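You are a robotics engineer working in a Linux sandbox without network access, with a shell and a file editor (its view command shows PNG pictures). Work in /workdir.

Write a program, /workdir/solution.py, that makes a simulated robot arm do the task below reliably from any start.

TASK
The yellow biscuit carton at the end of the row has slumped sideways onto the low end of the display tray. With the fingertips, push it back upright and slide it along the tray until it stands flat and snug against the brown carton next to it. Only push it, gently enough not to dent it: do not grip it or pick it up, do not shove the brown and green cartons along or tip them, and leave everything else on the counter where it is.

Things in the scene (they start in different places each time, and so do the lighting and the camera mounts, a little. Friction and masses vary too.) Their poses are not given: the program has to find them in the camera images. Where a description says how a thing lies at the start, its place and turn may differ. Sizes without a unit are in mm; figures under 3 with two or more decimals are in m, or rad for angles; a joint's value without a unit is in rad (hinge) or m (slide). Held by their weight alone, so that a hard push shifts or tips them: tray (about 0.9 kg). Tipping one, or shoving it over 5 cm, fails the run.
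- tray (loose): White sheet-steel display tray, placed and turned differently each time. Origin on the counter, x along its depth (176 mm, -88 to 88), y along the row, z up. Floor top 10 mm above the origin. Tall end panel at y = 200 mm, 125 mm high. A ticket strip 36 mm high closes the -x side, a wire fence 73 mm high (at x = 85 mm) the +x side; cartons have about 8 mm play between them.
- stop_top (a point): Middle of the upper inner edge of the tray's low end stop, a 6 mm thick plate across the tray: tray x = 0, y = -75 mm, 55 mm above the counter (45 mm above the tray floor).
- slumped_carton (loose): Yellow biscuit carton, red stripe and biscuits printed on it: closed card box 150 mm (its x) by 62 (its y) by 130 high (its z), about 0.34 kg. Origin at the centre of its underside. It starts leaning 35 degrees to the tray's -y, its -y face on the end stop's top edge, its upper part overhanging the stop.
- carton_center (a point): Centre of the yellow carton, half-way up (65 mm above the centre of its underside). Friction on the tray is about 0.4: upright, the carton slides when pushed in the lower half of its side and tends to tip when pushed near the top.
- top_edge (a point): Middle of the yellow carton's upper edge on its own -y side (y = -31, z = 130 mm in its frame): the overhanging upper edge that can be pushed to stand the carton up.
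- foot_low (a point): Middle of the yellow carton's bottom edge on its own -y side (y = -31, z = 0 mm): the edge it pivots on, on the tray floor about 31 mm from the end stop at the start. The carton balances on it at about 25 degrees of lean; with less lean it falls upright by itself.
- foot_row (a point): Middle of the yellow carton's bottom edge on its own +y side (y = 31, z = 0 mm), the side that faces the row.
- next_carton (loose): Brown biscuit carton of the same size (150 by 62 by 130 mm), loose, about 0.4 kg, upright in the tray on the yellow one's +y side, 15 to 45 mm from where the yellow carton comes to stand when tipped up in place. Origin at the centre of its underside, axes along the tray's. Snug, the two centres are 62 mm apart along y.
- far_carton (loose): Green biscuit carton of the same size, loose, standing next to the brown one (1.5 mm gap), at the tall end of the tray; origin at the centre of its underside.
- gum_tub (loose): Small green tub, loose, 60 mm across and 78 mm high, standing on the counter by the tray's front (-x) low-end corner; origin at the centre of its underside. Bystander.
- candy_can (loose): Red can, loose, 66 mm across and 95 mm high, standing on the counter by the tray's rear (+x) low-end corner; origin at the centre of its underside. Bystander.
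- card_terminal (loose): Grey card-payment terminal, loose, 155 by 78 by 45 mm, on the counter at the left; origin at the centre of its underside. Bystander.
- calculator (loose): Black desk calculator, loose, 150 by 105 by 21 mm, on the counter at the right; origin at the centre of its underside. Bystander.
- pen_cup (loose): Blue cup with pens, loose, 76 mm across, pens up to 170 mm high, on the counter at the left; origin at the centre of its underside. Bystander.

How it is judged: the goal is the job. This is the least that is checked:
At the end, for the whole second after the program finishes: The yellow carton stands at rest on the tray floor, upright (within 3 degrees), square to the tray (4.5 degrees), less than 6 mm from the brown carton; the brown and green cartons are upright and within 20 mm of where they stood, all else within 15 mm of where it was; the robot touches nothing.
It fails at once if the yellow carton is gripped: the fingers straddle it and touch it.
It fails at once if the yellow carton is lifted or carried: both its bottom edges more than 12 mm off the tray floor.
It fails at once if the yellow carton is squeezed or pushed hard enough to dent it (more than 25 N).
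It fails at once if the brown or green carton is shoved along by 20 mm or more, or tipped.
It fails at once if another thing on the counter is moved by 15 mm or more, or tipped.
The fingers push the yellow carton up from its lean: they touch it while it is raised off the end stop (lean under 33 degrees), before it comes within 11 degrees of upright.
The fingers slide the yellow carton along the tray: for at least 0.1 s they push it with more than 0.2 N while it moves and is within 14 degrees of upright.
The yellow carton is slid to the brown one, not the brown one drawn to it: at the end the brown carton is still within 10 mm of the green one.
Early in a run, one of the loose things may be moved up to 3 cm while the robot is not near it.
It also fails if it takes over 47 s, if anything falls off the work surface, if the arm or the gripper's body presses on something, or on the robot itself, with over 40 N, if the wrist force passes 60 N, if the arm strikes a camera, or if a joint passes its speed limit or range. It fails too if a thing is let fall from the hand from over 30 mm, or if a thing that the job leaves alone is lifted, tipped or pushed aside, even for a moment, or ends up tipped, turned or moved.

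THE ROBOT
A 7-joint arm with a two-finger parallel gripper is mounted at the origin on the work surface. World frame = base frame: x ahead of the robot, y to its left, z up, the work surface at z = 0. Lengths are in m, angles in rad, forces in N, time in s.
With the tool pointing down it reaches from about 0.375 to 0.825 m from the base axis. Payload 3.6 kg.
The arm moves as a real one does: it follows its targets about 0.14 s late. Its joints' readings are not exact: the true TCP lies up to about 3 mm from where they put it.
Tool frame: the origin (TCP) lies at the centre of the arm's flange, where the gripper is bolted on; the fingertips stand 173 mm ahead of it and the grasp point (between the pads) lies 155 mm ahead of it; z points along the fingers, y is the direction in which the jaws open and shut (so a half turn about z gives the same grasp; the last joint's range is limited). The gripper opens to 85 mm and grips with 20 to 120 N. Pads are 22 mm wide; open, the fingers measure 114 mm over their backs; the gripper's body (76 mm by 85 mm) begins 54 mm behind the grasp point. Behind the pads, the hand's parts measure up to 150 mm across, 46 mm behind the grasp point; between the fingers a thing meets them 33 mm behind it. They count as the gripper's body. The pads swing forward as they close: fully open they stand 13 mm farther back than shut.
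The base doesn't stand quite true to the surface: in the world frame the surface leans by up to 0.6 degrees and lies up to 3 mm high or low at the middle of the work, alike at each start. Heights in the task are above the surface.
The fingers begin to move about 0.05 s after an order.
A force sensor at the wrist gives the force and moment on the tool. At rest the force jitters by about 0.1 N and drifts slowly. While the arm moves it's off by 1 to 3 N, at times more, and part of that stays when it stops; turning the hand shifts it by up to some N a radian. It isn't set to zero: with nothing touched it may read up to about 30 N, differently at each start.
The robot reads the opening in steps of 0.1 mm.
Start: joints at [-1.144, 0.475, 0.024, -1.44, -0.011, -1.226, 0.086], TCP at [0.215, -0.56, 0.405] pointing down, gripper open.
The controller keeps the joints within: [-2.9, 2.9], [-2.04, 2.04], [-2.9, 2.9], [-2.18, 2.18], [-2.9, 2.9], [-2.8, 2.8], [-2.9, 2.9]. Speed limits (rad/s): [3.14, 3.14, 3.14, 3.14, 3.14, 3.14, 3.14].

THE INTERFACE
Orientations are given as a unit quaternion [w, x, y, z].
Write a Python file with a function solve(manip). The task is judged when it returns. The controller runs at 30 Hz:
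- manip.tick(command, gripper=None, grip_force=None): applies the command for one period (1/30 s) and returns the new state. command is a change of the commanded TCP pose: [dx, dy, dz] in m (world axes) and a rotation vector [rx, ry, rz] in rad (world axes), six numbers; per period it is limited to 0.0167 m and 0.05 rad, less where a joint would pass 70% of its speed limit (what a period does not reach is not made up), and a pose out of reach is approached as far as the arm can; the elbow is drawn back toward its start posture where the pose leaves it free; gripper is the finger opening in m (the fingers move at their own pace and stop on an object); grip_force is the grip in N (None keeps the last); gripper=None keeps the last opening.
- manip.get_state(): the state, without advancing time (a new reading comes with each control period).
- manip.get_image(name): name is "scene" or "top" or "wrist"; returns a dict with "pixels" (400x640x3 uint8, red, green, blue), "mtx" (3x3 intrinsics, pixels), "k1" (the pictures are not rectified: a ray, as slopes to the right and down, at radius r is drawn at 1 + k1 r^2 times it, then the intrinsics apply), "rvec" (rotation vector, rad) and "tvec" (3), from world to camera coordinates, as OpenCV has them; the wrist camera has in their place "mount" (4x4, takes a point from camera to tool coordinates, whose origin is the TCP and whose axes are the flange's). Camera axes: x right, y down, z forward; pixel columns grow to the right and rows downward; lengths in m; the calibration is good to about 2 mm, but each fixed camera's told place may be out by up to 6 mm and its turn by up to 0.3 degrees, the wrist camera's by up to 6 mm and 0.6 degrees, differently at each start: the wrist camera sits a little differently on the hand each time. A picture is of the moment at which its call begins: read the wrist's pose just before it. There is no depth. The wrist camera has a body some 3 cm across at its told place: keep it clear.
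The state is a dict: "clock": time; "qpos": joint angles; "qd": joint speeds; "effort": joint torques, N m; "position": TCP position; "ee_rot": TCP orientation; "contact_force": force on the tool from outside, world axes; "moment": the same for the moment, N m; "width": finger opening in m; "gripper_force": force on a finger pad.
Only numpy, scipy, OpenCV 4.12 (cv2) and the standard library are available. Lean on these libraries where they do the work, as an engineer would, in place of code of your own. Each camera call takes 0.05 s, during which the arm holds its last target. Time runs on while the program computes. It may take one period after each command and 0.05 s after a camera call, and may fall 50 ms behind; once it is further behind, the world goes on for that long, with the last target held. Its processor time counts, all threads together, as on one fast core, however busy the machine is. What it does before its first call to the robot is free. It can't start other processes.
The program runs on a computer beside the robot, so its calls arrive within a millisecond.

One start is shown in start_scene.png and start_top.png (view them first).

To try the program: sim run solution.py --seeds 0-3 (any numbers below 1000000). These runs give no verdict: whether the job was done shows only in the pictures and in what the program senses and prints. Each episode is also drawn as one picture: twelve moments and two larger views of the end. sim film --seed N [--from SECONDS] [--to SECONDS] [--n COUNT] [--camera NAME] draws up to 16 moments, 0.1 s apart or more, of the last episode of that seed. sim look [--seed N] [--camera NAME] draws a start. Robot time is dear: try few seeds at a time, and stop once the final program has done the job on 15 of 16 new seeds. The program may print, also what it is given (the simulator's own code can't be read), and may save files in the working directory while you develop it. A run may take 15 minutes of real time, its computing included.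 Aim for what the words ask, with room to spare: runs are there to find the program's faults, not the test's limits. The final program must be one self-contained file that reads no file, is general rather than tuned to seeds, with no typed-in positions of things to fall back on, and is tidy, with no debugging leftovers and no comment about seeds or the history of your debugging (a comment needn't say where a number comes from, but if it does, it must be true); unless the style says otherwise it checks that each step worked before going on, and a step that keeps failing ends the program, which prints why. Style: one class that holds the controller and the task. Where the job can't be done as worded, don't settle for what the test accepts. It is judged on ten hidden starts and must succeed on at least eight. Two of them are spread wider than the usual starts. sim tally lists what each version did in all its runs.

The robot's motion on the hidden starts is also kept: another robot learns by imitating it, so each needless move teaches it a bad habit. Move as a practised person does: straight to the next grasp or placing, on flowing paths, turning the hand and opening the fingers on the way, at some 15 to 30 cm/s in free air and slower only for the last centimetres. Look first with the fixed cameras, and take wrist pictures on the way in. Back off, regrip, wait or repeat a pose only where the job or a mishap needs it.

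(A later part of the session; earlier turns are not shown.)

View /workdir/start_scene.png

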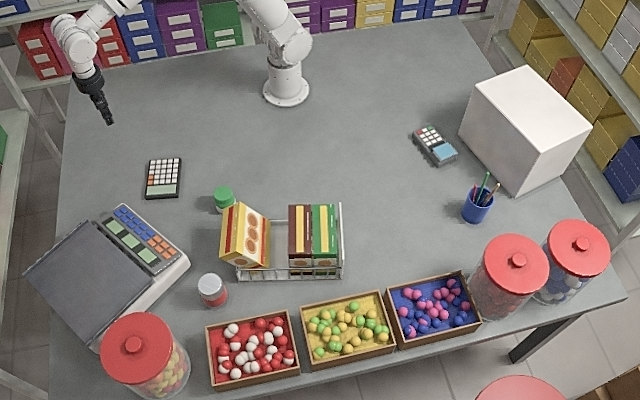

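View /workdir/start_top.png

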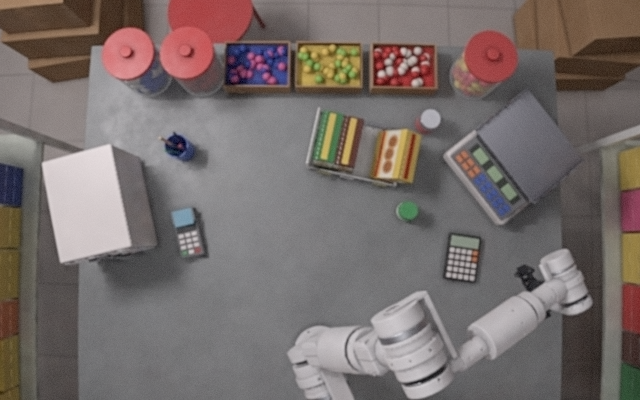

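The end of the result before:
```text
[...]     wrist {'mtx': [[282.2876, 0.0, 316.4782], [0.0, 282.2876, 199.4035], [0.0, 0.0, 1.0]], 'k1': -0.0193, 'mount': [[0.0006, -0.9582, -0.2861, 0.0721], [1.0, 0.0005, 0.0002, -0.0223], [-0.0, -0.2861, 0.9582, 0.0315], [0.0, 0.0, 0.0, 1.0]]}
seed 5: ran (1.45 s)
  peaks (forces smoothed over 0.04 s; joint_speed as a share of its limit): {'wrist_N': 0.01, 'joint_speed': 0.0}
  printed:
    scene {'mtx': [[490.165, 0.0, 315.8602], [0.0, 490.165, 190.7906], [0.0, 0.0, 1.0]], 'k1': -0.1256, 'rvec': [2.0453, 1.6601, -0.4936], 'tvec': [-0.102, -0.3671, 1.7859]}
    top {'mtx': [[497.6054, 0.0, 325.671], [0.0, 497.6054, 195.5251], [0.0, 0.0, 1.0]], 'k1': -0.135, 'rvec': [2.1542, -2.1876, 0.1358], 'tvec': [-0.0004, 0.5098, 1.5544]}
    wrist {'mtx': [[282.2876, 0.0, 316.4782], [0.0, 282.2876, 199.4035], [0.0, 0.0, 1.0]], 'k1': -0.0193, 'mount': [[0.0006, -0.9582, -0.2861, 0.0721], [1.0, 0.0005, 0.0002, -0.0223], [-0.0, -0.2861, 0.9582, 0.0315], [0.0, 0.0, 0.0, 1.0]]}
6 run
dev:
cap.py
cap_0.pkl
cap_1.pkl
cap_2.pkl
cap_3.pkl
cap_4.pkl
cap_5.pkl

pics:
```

```bash
cd /workdir; cat > dev/v.py <<'E'
import pickle,cv2,numpy as np
rows=[];rows2=[]
for k in range(6):
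    d=pickle.load(open(f'dev/cap_{k}.pkl','rb'))
    print(k,d['scene']['rvec'])
    for n,rr in (('scene',rows),('top',rows2)):
        c=d[n]
        p,_=cv2.projectPoints(np.array([[0.62,-0.05,0.05]]),np.array(c['rvec']),np.array(c['tvec']),np.array(c['mtx']),np.array([c['k1'],0,0,0]))
        u,v=p.ravel().astype(int)
        R=cv2.Rodrigues(np.array(c['rvec']))[0]; print(n,-R.T@c['tvec'])
        rr.append(cv2.resize(c['pixels'][v-80:v+80,u-110:u+110,::-1],None,fx=3,fy=3,interpolation=cv2.INTER_CUBIC))
for n,r in (('s',rows),('t',rows2)):
    cv2.imwrite(f'dev/{n}.png',np.vstack([np.hstack(r[:3]),np.hstack(r[3:])]))
cv2.imwrite('dev/w.png',d['wrist']['pixels'][...,::-1])
E
python3 dev/v.py
```

View /workdir/dev/s.png

View /workdir/dev/t.png

View /workdir/dev/w.png

```text
0 [ 2.05925149  1.65352213 -0.51856238]
scene [ 1.30076819 -0.16230628  1.27852546]
top [0.33430776 0.02061527 1.61831112]
1 [ 2.05914111  1.64910011 -0.50720615]
scene [ 1.30058341 -0.17913199  1.28073657]
top [0.34839318 0.0046153  1.61706062]
2 [ 2.06380514  1.60942495 -0.49669719]
scene [ 1.28533163 -0.19354064  1.25683957]
top [0.32306363 0.00413434 1.61141039]
3 [ 2.05244404  1.65480614 -0.49686427]
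scene [ 1.2820088  -0.16983614  1.29362281]
top [ 0.34152976 -0.00613971  1.58976878]
4 [ 2.04722968  1.63353053 -0.52580802]
scene [ 1.29725202 -0.15414079  1.28078013]
top [ 0.32560821 -0.00819198  1.61250035]
5 [ 2.04529273  1.66008514 -0.49362813]
scene [ 1.28849012 -0.18277106  1.28103807]
top [0.33486685 0.01536926 1.60119562]
```

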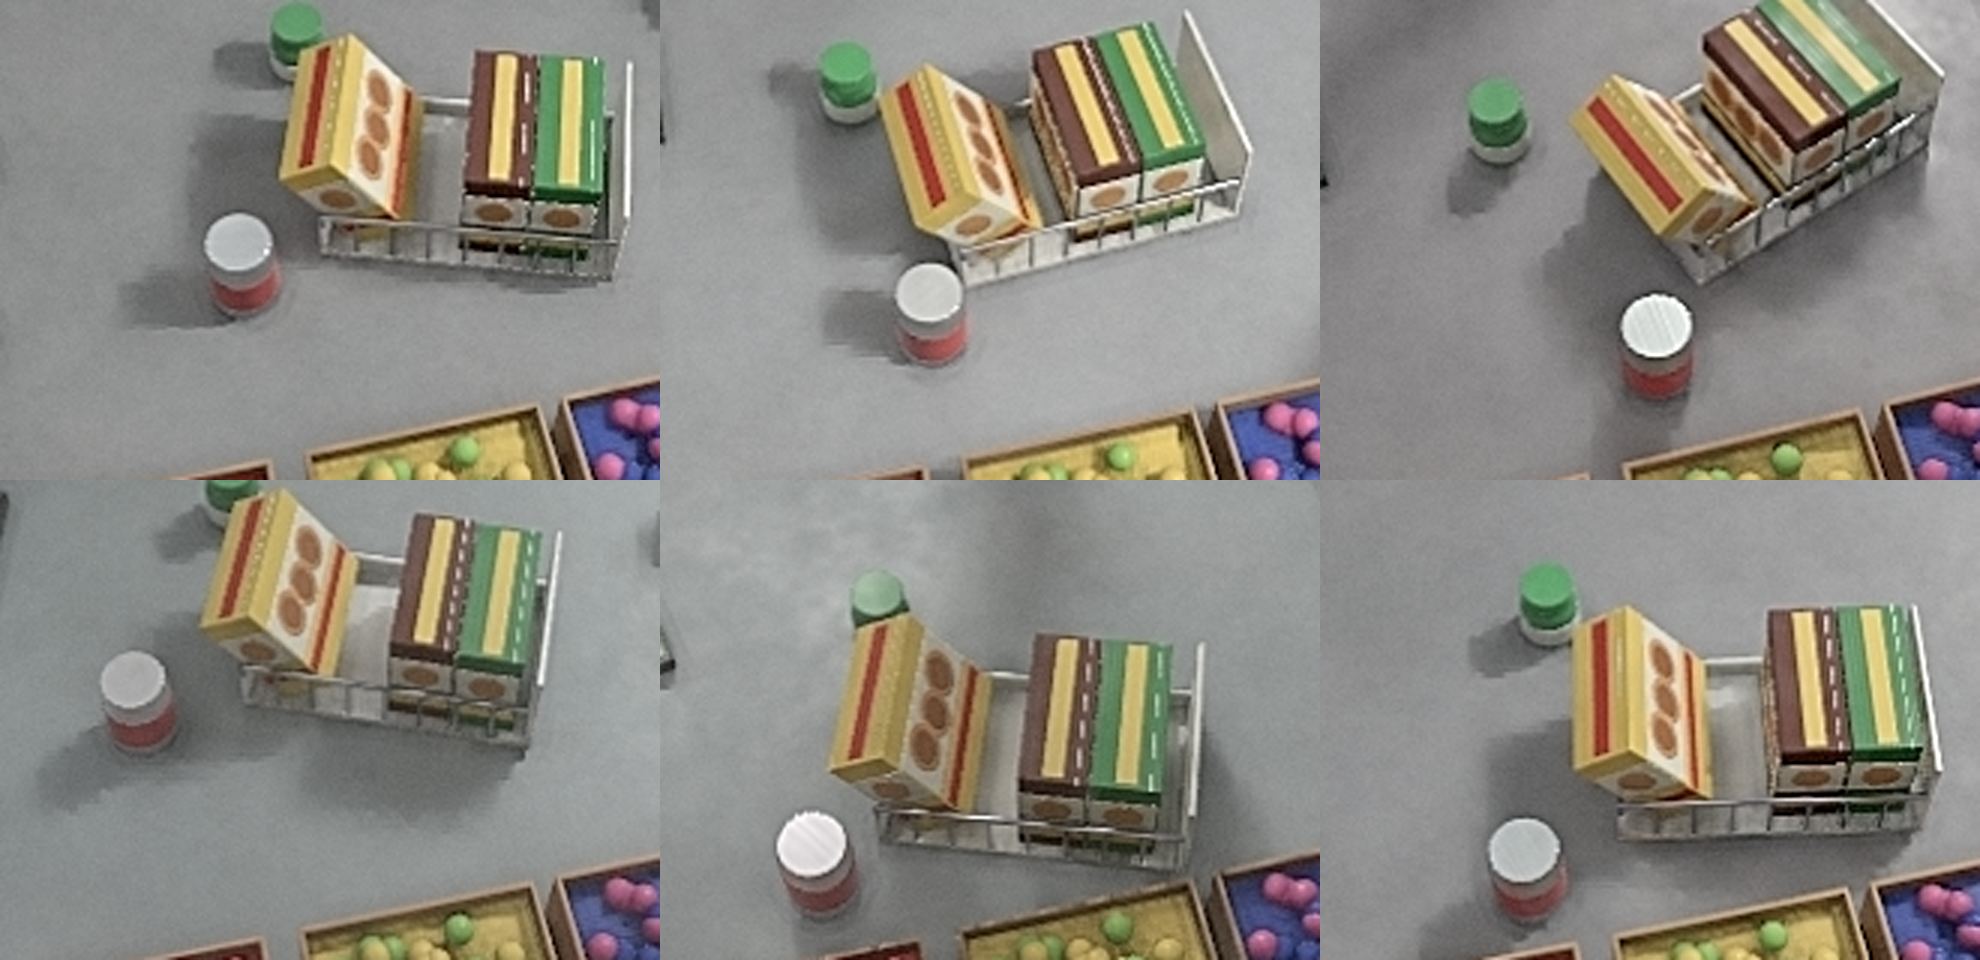

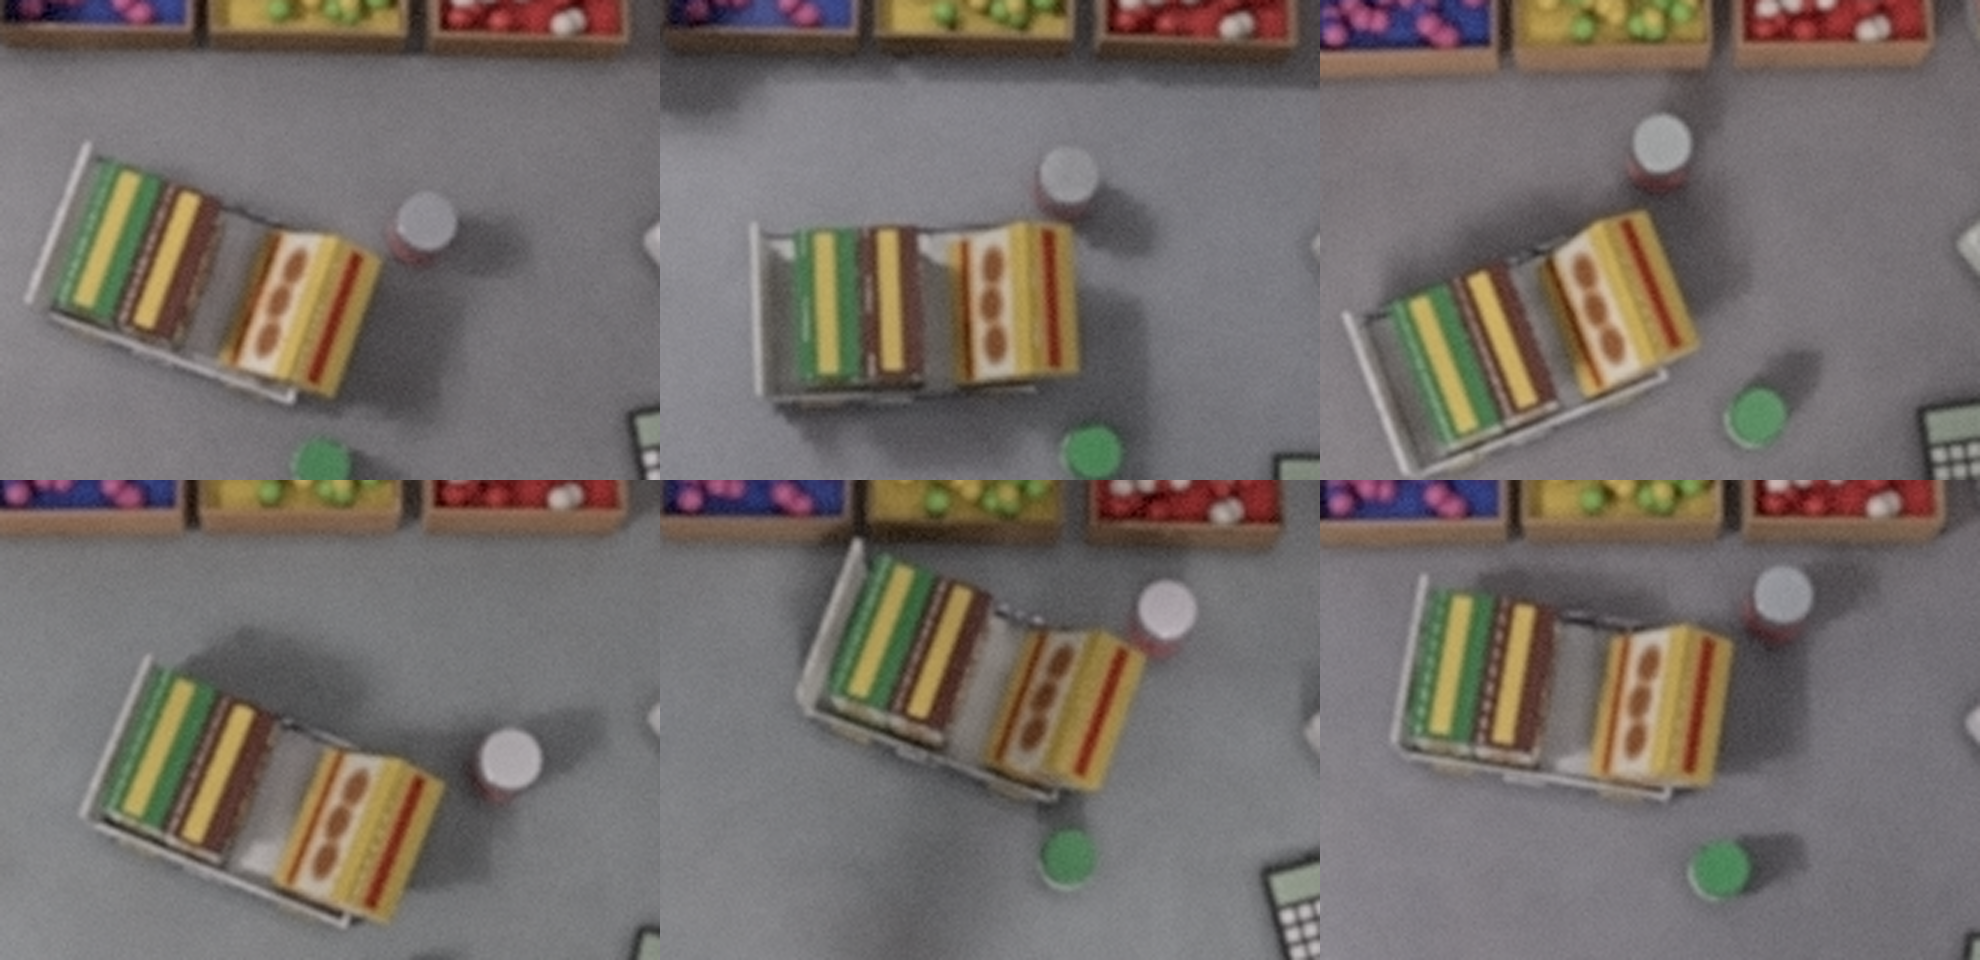

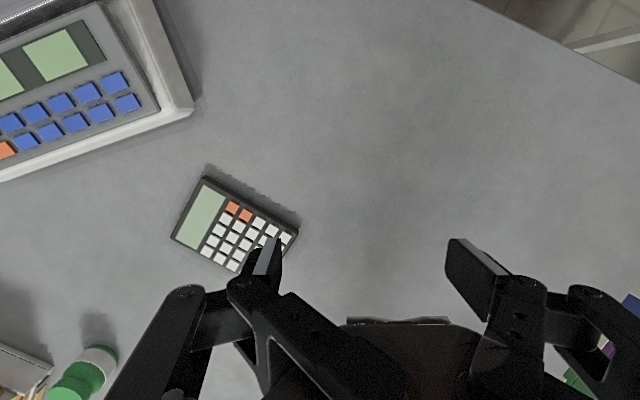

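```bash
cd /workdir; cat > dev/det.py <<'E'
import pickle,cv2,numpy as np,time
def proj(c,P):
    R=cv2.Rodrigues(np.array(c['rvec']))[0]
    q=P@R.T+c['tvec']; s=q[...,:2]/q[...,2:]
    s=s*(1+c['k1']*(s**2).sum(-1,keepdims=True)); K=np.array(c['mtx'])
    return s*[K[0,0],K[1,1]]+K[:2,2]
def rect(c,x0,x1,y0,y1,res,z):
    X,Y=np.meshgrid(np.arange(x0,x1,res),np.arange(y0,y1,res),indexing='ij')
    uv=proj(c,np.dstack([X,Y,np.full_like(X,z)])).astype(np.float32)
    return cv2.remap(c['pixels'],uv,None,cv2.INTER_CUBIC)
def templ(yaw,res):
    n=int(0.11/res); X,Y=np.meshgrid(*[np.arange(-n,n+1)*res]*2,indexing='ij')
    x=np.cos(yaw)*X+np.sin(yaw)*Y; y=-np.sin(yaw)*X+np.cos(yaw)*Y
    T=np.zeros(X.shape+(2,),np.float32)
    for cy,col in((-.03175,(18,10)),(.03175,(-32,22))):
        T[(abs(x)<.075)&(abs(y-cy)<.031)]=col
        T[(abs(x)<.068)&(abs(y-cy)<.011)]=(0,45)
    return T,n
if __name__=='__main__':
  out=[]
  for k in range(6):
    d=pickle.load(open(f'dev/cap_{k}.pkl','rb')); col=[]
    for nme in('top','scene'):
        t=time.time();res=.004
        im=rect(d[nme],.3,1.0,-.45,.45,res,.14)
        ab=cv2.cvtColor(im,cv2.COLOR_RGB2Lab)[...,1:].astype(np.float32)-128
        best=[]
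        for yaw in np.radians(np.arange(-60,61,4)):
            T,n=templ(yaw,res); r=cv2.matchTemplate(ab,T,cv2.TM_CCOEFF_NORMED)
            _,m,_,l=cv2.minMaxLoc(r); best.append((m,.3+(l[1]+n)*res,-.45+(l[0]+n)*res,yaw))
        b=max(best); print(k,nme,np.round(b,3),np.degrees(b[3]),time.time()-t)
        g=np.arange(-.2,.2,.001);g2=np.arange(-.35,.12,.001)
        x,y=np.meshgrid(g,g2,indexing='ij');c,s=np.cos(b[3]),np.sin(b[3])
        P=np.dstack([b[1]+c*x-s*y,b[2]+s*x+c*y,x*0+.14])
        col.append(cv2.remap(d[nme]['pixels'],proj(d[nme],P).astype(np.float32),None,cv2.INTER_CUBIC))
    out.append(np.hstack(col))
  cv2.imwrite('dev/r.png',np.vstack([np.hstack(out[i:i+2]) for i in(0,2,4)])[...,::-1])
E
python3 dev/det.py
```

View /workdir/dev/r.png

```text
0 top [ 0.872  0.592  0.15  -0.349] -20.0 0.196641206741333
0 scene [ 0.889  0.584  0.154 -0.349] -20.0 0.09890127182006836
1 top [0.825 0.54  0.086 0.07 ] 4.0 0.09755134582519531
1 scene [0.85  0.544 0.09  0.07 ] 4.0 0.09371232986450195
2 top [0.824 0.496 0.134 0.349] 20.0 0.09510946273803711
2 scene [0.749 0.508 0.126 0.349] 20.0 0.08931779861450195
3 top [ 0.868  0.568  0.094 -0.419] -24.000000000000004 0.1069033145904541
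3 scene [ 0.863  0.552  0.094 -0.419] -24.000000000000004 0.09929800033569336
4 top [ 0.853  0.684  0.038 -0.349] -20.0 0.11538147926330566
4 scene [ 0.849  0.676  0.034 -0.349] -20.0 0.10535717010498047
5 top [ 0.892  0.66   0.122 -0.209] -12.000000000000002 0.10741686820983887
5 scene [ 0.877  0.66   0.118 -0.14 ] -8.0 0.10095810890197754
```

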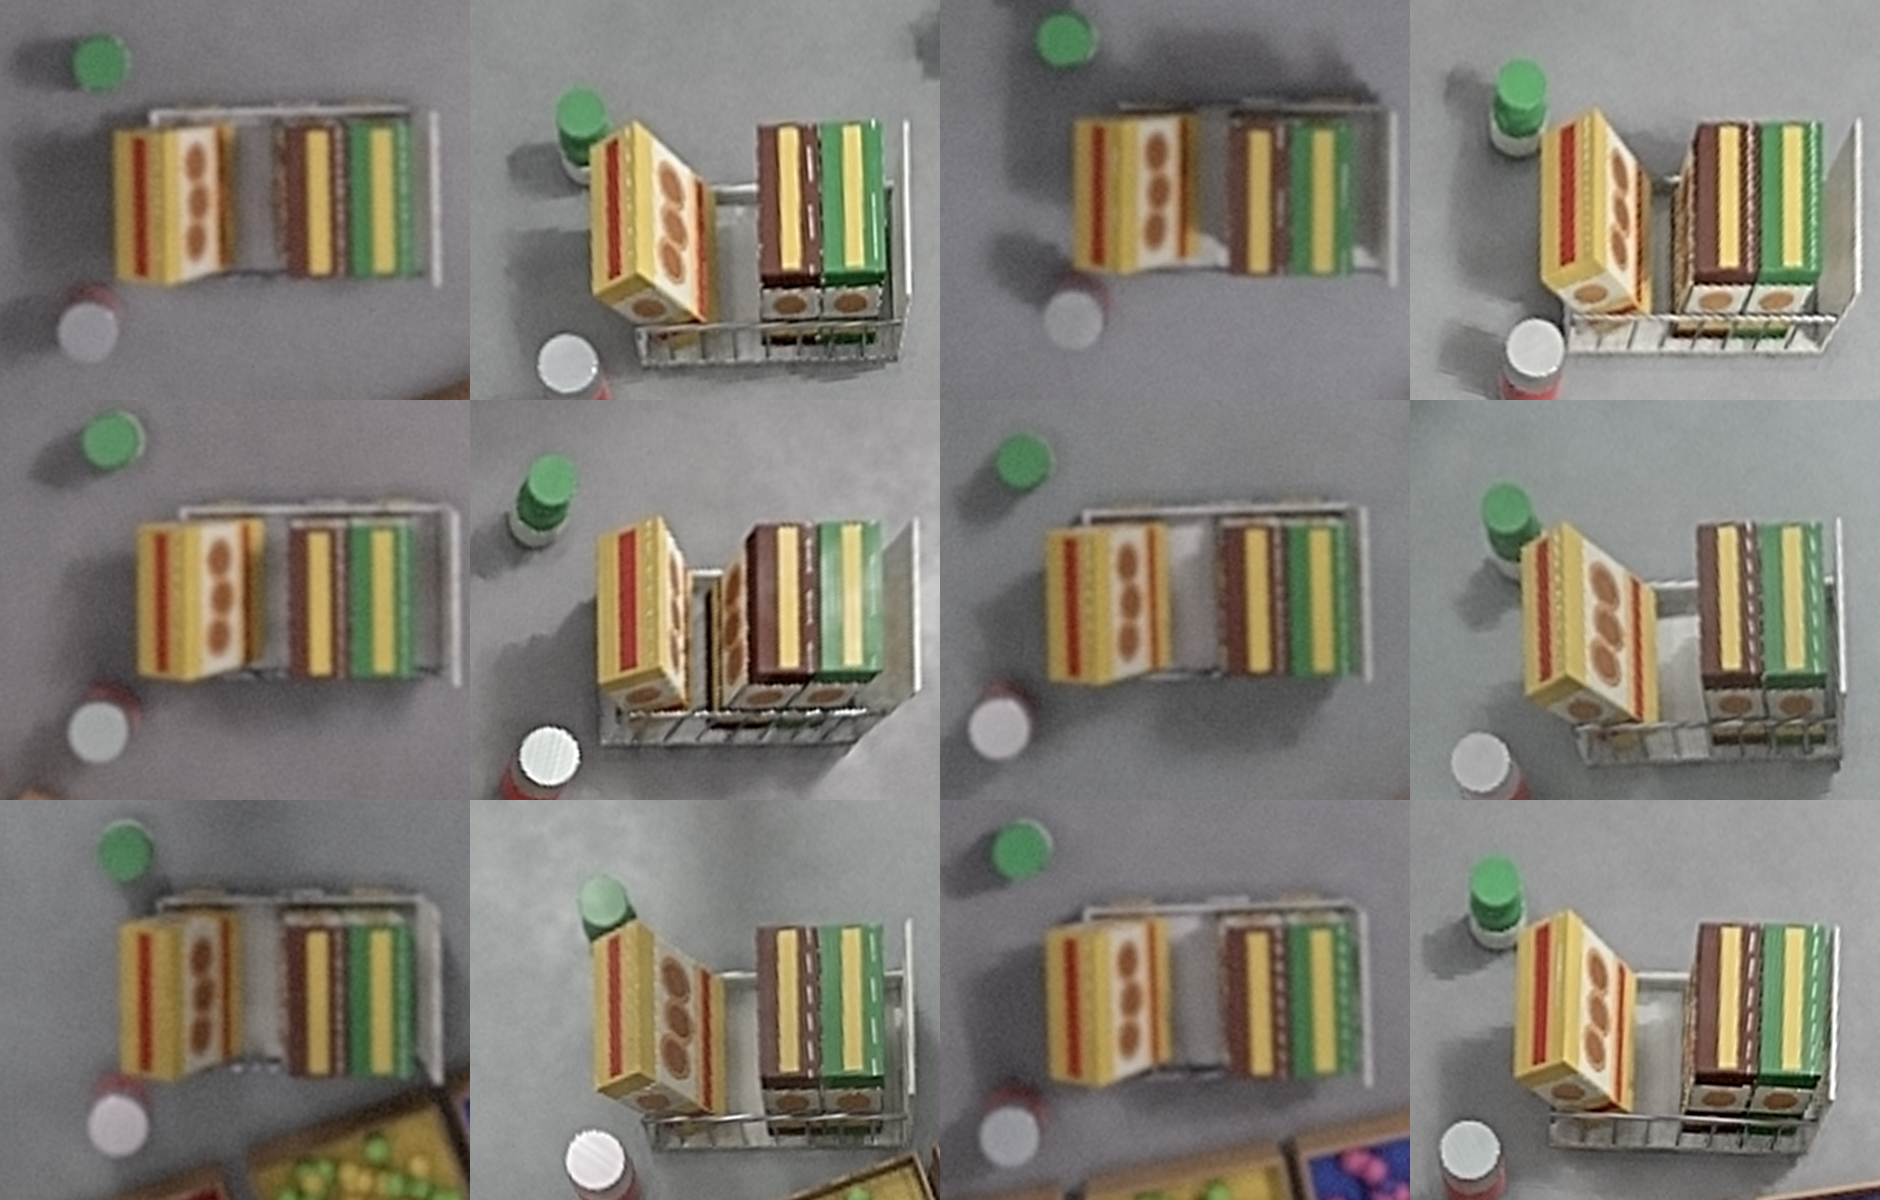

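```bash
cd /workdir; cat > dev/det2.py <<'E'
import sys; sys.path.insert(0,'dev')
from det import *
from scipy.spatial.transform import Rotation as Rot
def stripe(c,ctr,R,w):
    gx=np.arange(-.12,.12,.001);gy=np.arange(-.05,.05,.001)
    x,y=np.meshgrid(gx,gy)
    P=ctr+x[...,None]*R[:,0]+y[...,None]*R[:,1]
    im=cv2.remap(c['pixels'],proj(c,P).astype(np.float32),None,cv2.INTER_LINEAR)
    f=cv2.GaussianBlur((cv2.cvtColor(im,cv2.COLOR_RGB2Lab)[...,1:].astype(np.float32)-128)@np.float32(w),(0,0),1)
    T=np.zeros((50,146),np.float32);T[15:35,5:-5]=1
    _,m,_,(u,v)=cv2.minMaxLoc(cv2.matchTemplate(f,T,cv2.TM_CCOEFF_NORMED))
    p=f[v:v+50,u:u+146]; hi=np.median(p[20:30,30:-30]); lo=np.median(np.r_[p[:8],p[-8:]])
    n,lab=cv2.connectedComponents((f>(hi+lo)/2).astype(np.uint8))
    M=cv2.moments((lab==lab[v+25,u+73]).astype(np.uint8))
    C=np.array([[M['mu20'],M['mu11']],[M['mu11'],M['mu02']]])/M['m00']
    e=np.sqrt(12*np.linalg.eigvalsh(C)); ang=.5*np.arctan2(2*C[0,1],C[0,0]-C[1,1])
    return ctr+R[:,0]*(M['m10']/M['m00']*.001-.12)+R[:,1]*(M['m01']/M['m00']*.001-.05),np.degrees(ang),e,m,hi,lo
B=[(.588,.152,-20),(.542,.088,4),(.502,.13,20),(.56,.094,-24),(.68,.036,-20),(.66,.12,-10)]
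np.set_printoptions(precision=1,suppress=True)
for k,b in enumerate(B):
    d=pickle.load(open(f'dev/cap_{k}.pkl','rb'))
    R=Rot.from_euler('z',b[2],degrees=True).as_matrix(); o=np.array([b[0],b[1],0])
    for n in('top','scene'):
        s=''
        for nm,p,l,w in(('Y',[0,-.205,.134],35,(1,0)),('B',[0,-.032,.14],0,(0,1)),('G',[0,.032,.14],0,(1,1))):
            r=stripe(d[n],o+R@p,R@Rot.from_euler('x',l,degrees=True).as_matrix(),w)
            s+=f' {nm} {1000*R.T@(r[0]-o)} a{r[1]:.1f} {r[2]} m{r[3]:.2f} {r[4]:.0f}/{r[5]:.0f}'
        print(k,n[:3],s)
E
python3 dev/det2.py
```

```text
0 top  Y [  12.8 -210.1  130.4] a1.4 [ 19.7 134.2] m0.89 28/3 B [  6.3 -32.2 140. ] a1.2 [ 23.9 136.9] m0.86 39/10 G [  4.6  31.8 140. ] a1.2 [ 21.3 138.8] m0.88 37/-3
0 sce  Y [   0.5 -207.1  132.5] a1.8 [ 19.1 134. ] m0.89 32/-0 B [ -5.6 -30.  140. ] a1.3 [ 22.4 134.8] m0.87 41/11 G [ -8.8  33.5 140. ] a1.2 [ 19.5 137.3] m0.89 37/-8
1 top  Y [  -6.4 -193.5  142.1] a-0.4 [ 20.2 132.9] m0.89 26/3 B [ -0.9 -33.  140. ] a-0.5 [ 23.4 136.2] m0.87 37/9 G [ -1.2  30.7 140. ] a-0.3 [ 21.4 136.6] m0.89 34/-4
1 sce  Y [   0.4 -191.   143.8] a0.0 [ 18.5 133. ] m0.90 37/0 B [ -0.4 -29.2 140. ] a-0.2 [ 22.9 133.9] m0.87 42/11 G [ -2.3  34.4 140. ] a-0.1 [ 19.7 136.1] m0.90 37/-5
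2 top  Y [  -4.7 -181.7  150.3] a0.8 [ 20.6 131.6] m0.77 26/3 B [ -0.6 -25.2 140. ] a0.6 [ 24.1 135.6] m0.86 40/10 G [ -4.2  38.7 140. ] a0.5 [ 21.2 139.3] m0.89 37/-4
2 sce  Y [   4.1 -197.6  139.2] a0.8 [ 18.  134.3] m0.91 36/0 B [  5.7 -37.6 140. ] a0.4 [ 23.2 131.9] m0.85 36/9 G [ -3.   25.5 140. ] a0.5 [ 21.1 138.3] m0.89 25/-3
3 top  Y [  15.1 -215.2  126.9] a2.1 [ 19.4 134.4] m0.88 27/2 B [  7.1 -29.5 140. ] a1.6 [ 23.4 137.4] m0.86 38/10 G [  6.5  34.6 140. ] a1.6 [ 21. 139.] m0.88 36/-3
3 sce  Y [  -9.3 -223.9  120.8] a2.7 [ 20.1 136.2] m0.86 24/-0 B [ -7.8 -34.2 140. ] a1.6 [ 21.8 137. ] m0.87 35/8 G [ -9.5  29.9 140. ] a1.6 [ 19.6 138. ] m0.89 30/-5
4 top  Y [   5.  -202.   136.1] a0.3 [ 19.4 132.2] m0.89 27/2 B [  2.6 -29.2 140. ] a0.7 [ 23.6 134. ] m0.86 36/10 G [  3.5  34.4 140. ] a0.5 [ 21.6 138. ] m0.88 34/-3
4 sce  Y [  -2.9 -210.8  129.9] a1.5 [ 19.5 137.8] m0.89 26/0 B [ -3.5 -35.1 140. ] a0.8 [ 21.  136.2] m0.88 34/8 G [ -4.1  28.9 140. ] a0.9 [ 19.5 138.8] m0.90 33/-5
5 top  Y [   3.6 -216.4  126. ] a-0.3 [ 19.7 132.6] m0.89 28/3 B [  2.1 -28.9 140. ] a-0.0 [ 23.7 136. ] m0.86 37/10 G [  1.1  34.5 140. ] a0.0 [ 21.5 138.5] m0.88 36/-4
5 sce  Y [  -7.4 -221.4  122.5] a0.3 [ 18.7 136.6] m0.90 35/0 B [ -0.  -33.1 140. ] a0.4 [ 21.7 137. ] m0.88 38/9 G [ -2.8  30.7 140. ] a0.3 [ 19.3 137.7] m0.90 35/-6
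```

```bash
cd /workdir; cat > solution.py <<'E'
"""Stand the slumped yellow carton up and slide it snug against the brown one."""
import cv2
import numpy as np
from scipy.interpolate import CubicHermiteSpline
from scipy.spatial.transform import Rotation

PERIOD = 1 / 30
DEPTH, WIDTH, HEIGHT = 0.150, 0.062, 0.130
FLOOR = 0.010
TOP = FLOOR + HEIGHT
LEAN = np.radians(35)
STRIPE = (0.136, 0.020)
RED_ON_YELLOW, YELLOW_ON_BROWN = (1, 0), (0, 1)
LEANING_TOP = Rotation.from_euler("x", LEAN).apply([0, WIDTH / 2, HEIGHT]) + [0, 0, FLOOR]
TILT = np.radians(38)
PUSH_POINT = np.array([-0.011, 0, 0.173])


class Failure(Exception):
    pass


class CartonTask:
    def __init__(self, manip):
        self.manip = manip
        self.state = manip.get_state()
        self.start_rot = self.tool_rot()
        self.ref = np.r_[self.fingertip(), np.zeros(3)]
        self.ref_vel = np.zeros(6)

    def tool_rot(self):
        return Rotation.from_quat(self.state["ee_rot"], scalar_first=True)

    def fingertip(self):
        return self.state["position"] + self.tool_rot().apply(PUSH_POINT)

    def look(self, name):
        self.state = self.manip.get_state()
        view = dict(self.manip.get_image(name))
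        if name == "wrist":
            mount = np.asarray(view["mount"])
            view["axes"] = self.tool_rot().as_matrix() @ mount[:3, :3]
            view["eye"] = self.state["position"] + self.tool_rot().apply(mount[:3, 3])
        else:
            view["axes"] = Rotation.from_rotvec(view["rvec"]).as_matrix().T
            view["eye"] = -view["axes"] @ view["tvec"]
        return view

    @staticmethod
    def rectify(view, centre, axes, shape, step):
        v, u = np.indices(shape) - (np.array(shape)[:, None, None] - 1) / 2
        points = centre + step * (u[..., None] * axes[:, 0] + v[..., None] * axes[:, 1])
        rays = (points - view["eye"]) @ view["axes"]
        slopes = rays[..., :2] / np.maximum(rays[..., 2:], 1e-3)
        slopes *= 1 + view["k1"] * (slopes ** 2).sum(-1, keepdims=True)
        mtx = np.asarray(view["mtx"])
        pixels = (slopes * mtx.diagonal()[:2] + mtx[:2, 2]).astype(np.float32)
        patch = cv2.remap(view["pixels"], pixels, None, cv2.INTER_LINEAR)
        return cv2.cvtColor(patch, cv2.COLOR_RGB2Lab)[..., 1:].astype(np.float32) - 128

    def find_row(self, view):
        step, centre, shape = 0.005, np.array([0.6, 0, TOP]), (200, 140)
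        chroma = self.rectify(view, centre, np.eye(3), shape, step)
        v, u = (np.indices((45, 45)) - 22) * step
        found = []
        for yaw in np.radians(np.arange(-60, 61, 5)):
            x, y = np.cos(yaw) * u + np.sin(yaw) * v, np.cos(yaw) * v - np.sin(yaw) * u
            template = np.zeros((45, 45, 2), np.float32)
            for middle, colour in ((-WIDTH / 2, (18, 10)), (WIDTH / 2, (-32, 22))):
                template[(abs(x) < DEPTH / 2) & (abs(y - middle) < WIDTH / 2)] = colour
                template[(abs(x) < STRIPE[0] / 2) & (abs(y - middle) < STRIPE[1] / 2)] = (0, 45)
            _, score, _, corner = cv2.minMaxLoc(cv2.matchTemplate(chroma, template, cv2.TM_CCOEFF_NORMED))
            found.append((score, yaw, corner))
        score, yaw, corner = max(found)
        offset = (np.add(corner, 22) - (np.array(shape[::-1]) - 1) / 2) * step
        return centre + np.r_[offset, 0] - Rotation.from_euler("z", yaw).apply([0, WIDTH / 2, 0]), yaw

    def find_stripe(self, view, guess, yaw, lean, colour):
        step, shape = 0.001, (130, 230)
        axes = Rotation.from_euler("ZX", [yaw, lean]).as_matrix()
        patch = cv2.GaussianBlur(self.rectify(view, guess, axes, shape, step) @ np.float32(colour), (0, 0), 1)
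        template = np.zeros((50, 146), np.float32)
        template[15:35, 5:-5] = 1
        _, score, _, (u, v) = cv2.minMaxLoc(cv2.matchTemplate(patch, template, cv2.TM_CCOEFF_NORMED))
        match = patch[v:v + 50, u:u + 146]
        level = (np.median(match[20:30, 30:-30]) + np.median(np.r_[match[:8], match[-8:]])) / 2
        _, labels = cv2.connectedComponents((patch > level).astype(np.uint8))
        m = cv2.moments((labels == labels[v + 25, u + 73]).astype(np.uint8))
        width, length = step * np.sqrt(12 * np.linalg.eigvalsh([[m["mu20"], m["mu11"]], [m["mu11"], m["mu02"]]]) / m["m00"])
        middle = np.array([m["m10"], m["m01"]]) / m["m00"] - (np.array(shape[::-1]) - 1) / 2
        ray = guess + axes[:, :2] @ middle * step - view["eye"]
        turn = np.arctan2(2 * m["mu11"], m["mu20"] - m["mu02"]) / 2
        return view["eye"] + ray * (guess[2] - view["eye"][2]) / ray[2], yaw + turn, score, length, width

    def survey(self):
        views = [self.look("top"), self.look("scene")]
        brown, yaw = self.find_row(views[0])
        turn = Rotation.from_euler("z", yaw)
        guess = np.r_[brown[:2], 0] + turn.apply(LEANING_TOP - [0, 0.123, 0])
        Y = [self.find_stripe(v, guess, yaw, LEAN, RED_ON_YELLOW) for v in views]
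        B = [self.find_stripe(v, brown, yaw, 0, YELLOW_ON_BROWN) for v in views]
        print(Y, B)
        self.yaw = np.mean([b[1] for b in B])
        self.tray = Rotation.from_euler("z", self.yaw)
        self.foot = np.mean([y[0] for y in Y], 0) - self.tray.apply(LEANING_TOP)
        self.gap = self.tray.inv().apply(np.mean([b[0] for b in B], 0) - self.foot)[1] - 1.5 * WIDTH
        print(self.foot, self.yaw, self.gap)

    def plan(self, *waypoints):
        hand = self.tray * Rotation.from_matrix(np.array([[0, -np.cos(TILT), -np.sin(TILT)], [-1, 0, 0], [0, np.sin(TILT), -np.cos(TILT)]]).T)
        turn = (hand * self.start_rot.inv()).as_rotvec()
        times, poses, speeds = [0], [self.ref], [self.ref_vel]
        for duration, place, velocity in waypoints:
            times.append(times[-1] + duration)
            poses.append(np.r_[self.foot + self.tray.apply(place), turn])
            speeds.append(np.r_[self.tray.apply(velocity), np.zeros(3)])
        self.path, self.path_time = CubicHermiteSpline(times, poses, speeds), 0.0

    def flange(self, pose):
        rot = Rotation.from_rotvec(pose[3:]) * self.start_rot
        return pose[:3] - rot.apply(PUSH_POINT), rot

    def follow(self, duration):
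        end = min(self.path_time + duration, self.path.x[-1])
        while self.path_time < end - 1e-6:
            self.path_time = min(self.path_time + PERIOD, self.path.x[-1])
            old_pos, old_rot = self.flange(self.ref)
            self.ref, self.ref_vel = self.path(self.path_time), self.path(self.path_time, 1)
            pos, rot = self.flange(self.ref)
            self.state = self.manip.tick(np.r_[pos - old_pos, (rot * old_rot.inv()).as_rotvec()], gripper=0.0, grip_force=20)

    def run(self):
        self.survey()
        self.plan((2.2, [0, -0.14, 0.20], [0, 0.08, -0.13]), (0.9, [0, -0.082, 0.099], [0, 0.06, -0.01]),
                  (1.0, [0, -0.034, 0.095], [0, 0.035, -0.01]), (0.8, [0, -0.004, 0.066], [0, 0.035, 0]),
                  (1.2, [0, self.gap - 0.004, 0.065], [0, 0, 0]), (0.5, [0, self.gap - 0.004, 0.065], [0, 0, 0]), (1.0, [0, self.gap - 0.07, 0.18], [0, 0, 0]))
        self.follow(1.0)
        while self.path_time < self.path.x[-1] - 1e-6:
            self.look("wrist")
            if self.path_time > 4.5:
                self.look("scene"); self.look("top")
            self.follow(0.3)


def solve(manip):
    try:
        CartonTask(manip).run()
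    except Failure as why:
        print("Stopped:", why)
E
cat > dev/wrap.py <<'E'

import pickle as _pk, hashlib as _h
_solve=solve
class _Rec:
    def __init__(s,m): s.m=m; s.log=[]; s.imgs=[]
    def get_state(s): return s.m.get_state()
    def tick(s,c,**k):
        st=s.m.tick(c,**k); s.log.append((np.array(c),st)); return st
    def get_image(s,n):
        st=s.m.get_state(); im=s.m.get_image(n); s.imgs.append((n,st,im)); return im
def solve(manip):
    r=_Rec(manip)
    try: _solve(r)
    finally:
        for n in('scene','top','wrist'): r.get_image(n)
        tag=_h.md5(np.array(r.imgs[-3][2]['rvec']).tobytes()).hexdigest()[:4]
        _pk.dump((r.log,r.imgs),open(f'/workdir/dev/log_{tag}.pkl','wb')); print('log',tag)
E
cat solution.py dev/wrap.py > dev/run.py; sim run dev/run.py --seeds 0-1; ls pics
```

```text
seed 0: ran (11.35 s, 0.1 s of it while the program computed)
  peaks (forces smoothed over 0.04 s; joint_speed as a share of its limit): {'wrist_N': 2.87, 'joint_speed': 0.2}
  printed:
    [(array([ 0.48583985, -0.10831859,  0.13427064]), np.float64(-0.4018974014366788), 0.864533543586731, np.float64(0.1354998786747463), np.float64(0.019451694990032197)), (array([ 0.4705024 , -0.10774564,  0.13427064]), np.float64(-0.4031633394802466), 0.8588054776191711, np.float64(0.13185317394609405), np.float64(0.020040080774052938))] [(array([0.55431017, 0.06432099, 0.14      ]), np.float64(-0.38892773543701564), 0.8512210845947266, np.float64(0.13700488205928088), np.float64(0.023401769079871335)), (array([0.53893159, 0.06591972, 0.14      ]), np.float64(-0.389837691734934), 0.862128734588623, np.float64(0.13710576444591374), np.float64(0.021774622769619823))]
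    [ 0.49683737 -0.06254168  0.        ] -0.3893827135859748 0.044004393568935846
    log 5d33
seed 1: ran (11.37 s, 0.12 s of it while the program computed)
  peaks (forces smoothed over 0.04 s; joint_speed as a share of its limit): {'wrist_N': 2.99, 'joint_speed': 0.18}
  printed:
    [(array([ 0.56204879, -0.04292148,  0.13427064]), np.float64(0.35905671236075376), 0.8902583122253418, np.float64(0.1329237755410859), np.float64(0.019796431547230053)), (array([ 0.57017088, -0.05381011,  0.13427064]), np.float64(0.3611581023784106), 0.9069085717201233, np.float64(0.13489877642046344), np.float64(0.018020712751344335))] [(array([0.51007855, 0.10618019, 0.14      ]), np.float64(0.35725378278745074), 0.8577167391777039, np.float64(0.13558950910463563), np.float64(0.02395176456872674)), (array([0.52014561, 0.09654496, 0.14      ]), np.float64(0.3560775306008781), 0.8517010807991028, np.float64(0.13179226101188454), np.float64(0.02337536776342423))]
    [ 0.54894162 -0.0022891   0.        ] 0.3566656566941644 0.015940130109634604
    log 8907
seed 0 drawn, picture: /workdir/pics/film_8_0.png
seed 1 drawn, picture: /workdir/pics/film_8_1.png
2 run
film_8_0.png
film_8_1.png
```

View /workdir/pics/film_8_0.png

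```bash
cd /workdir; cat > dev/sheet.py <<'E'
import pickle,sys,cv2,numpy as np
log,imgs=pickle.load(open(f'dev/log_{sys.argv[1]}.pkl','rb'))
W=[]
for n,st,im in imgs:
    if n=='wrist':
        p=im['pixels'][...,::-1].copy(); cv2.putText(p,'%.2f'%st['clock'],(5,25),0,.8,(0,0,255),2); W.append(cv2.resize(p,(480,300),interpolation=cv2.INTER_AREA))
while len(W)%4: W.append(W[0]*0)
cv2.imwrite('dev/w.png',np.vstack([np.hstack(W[i:i+4]) for i in range(0,len(W),4)]))
E
python3 dev/sheet.py 5d33
```

View /workdir/dev/w.png

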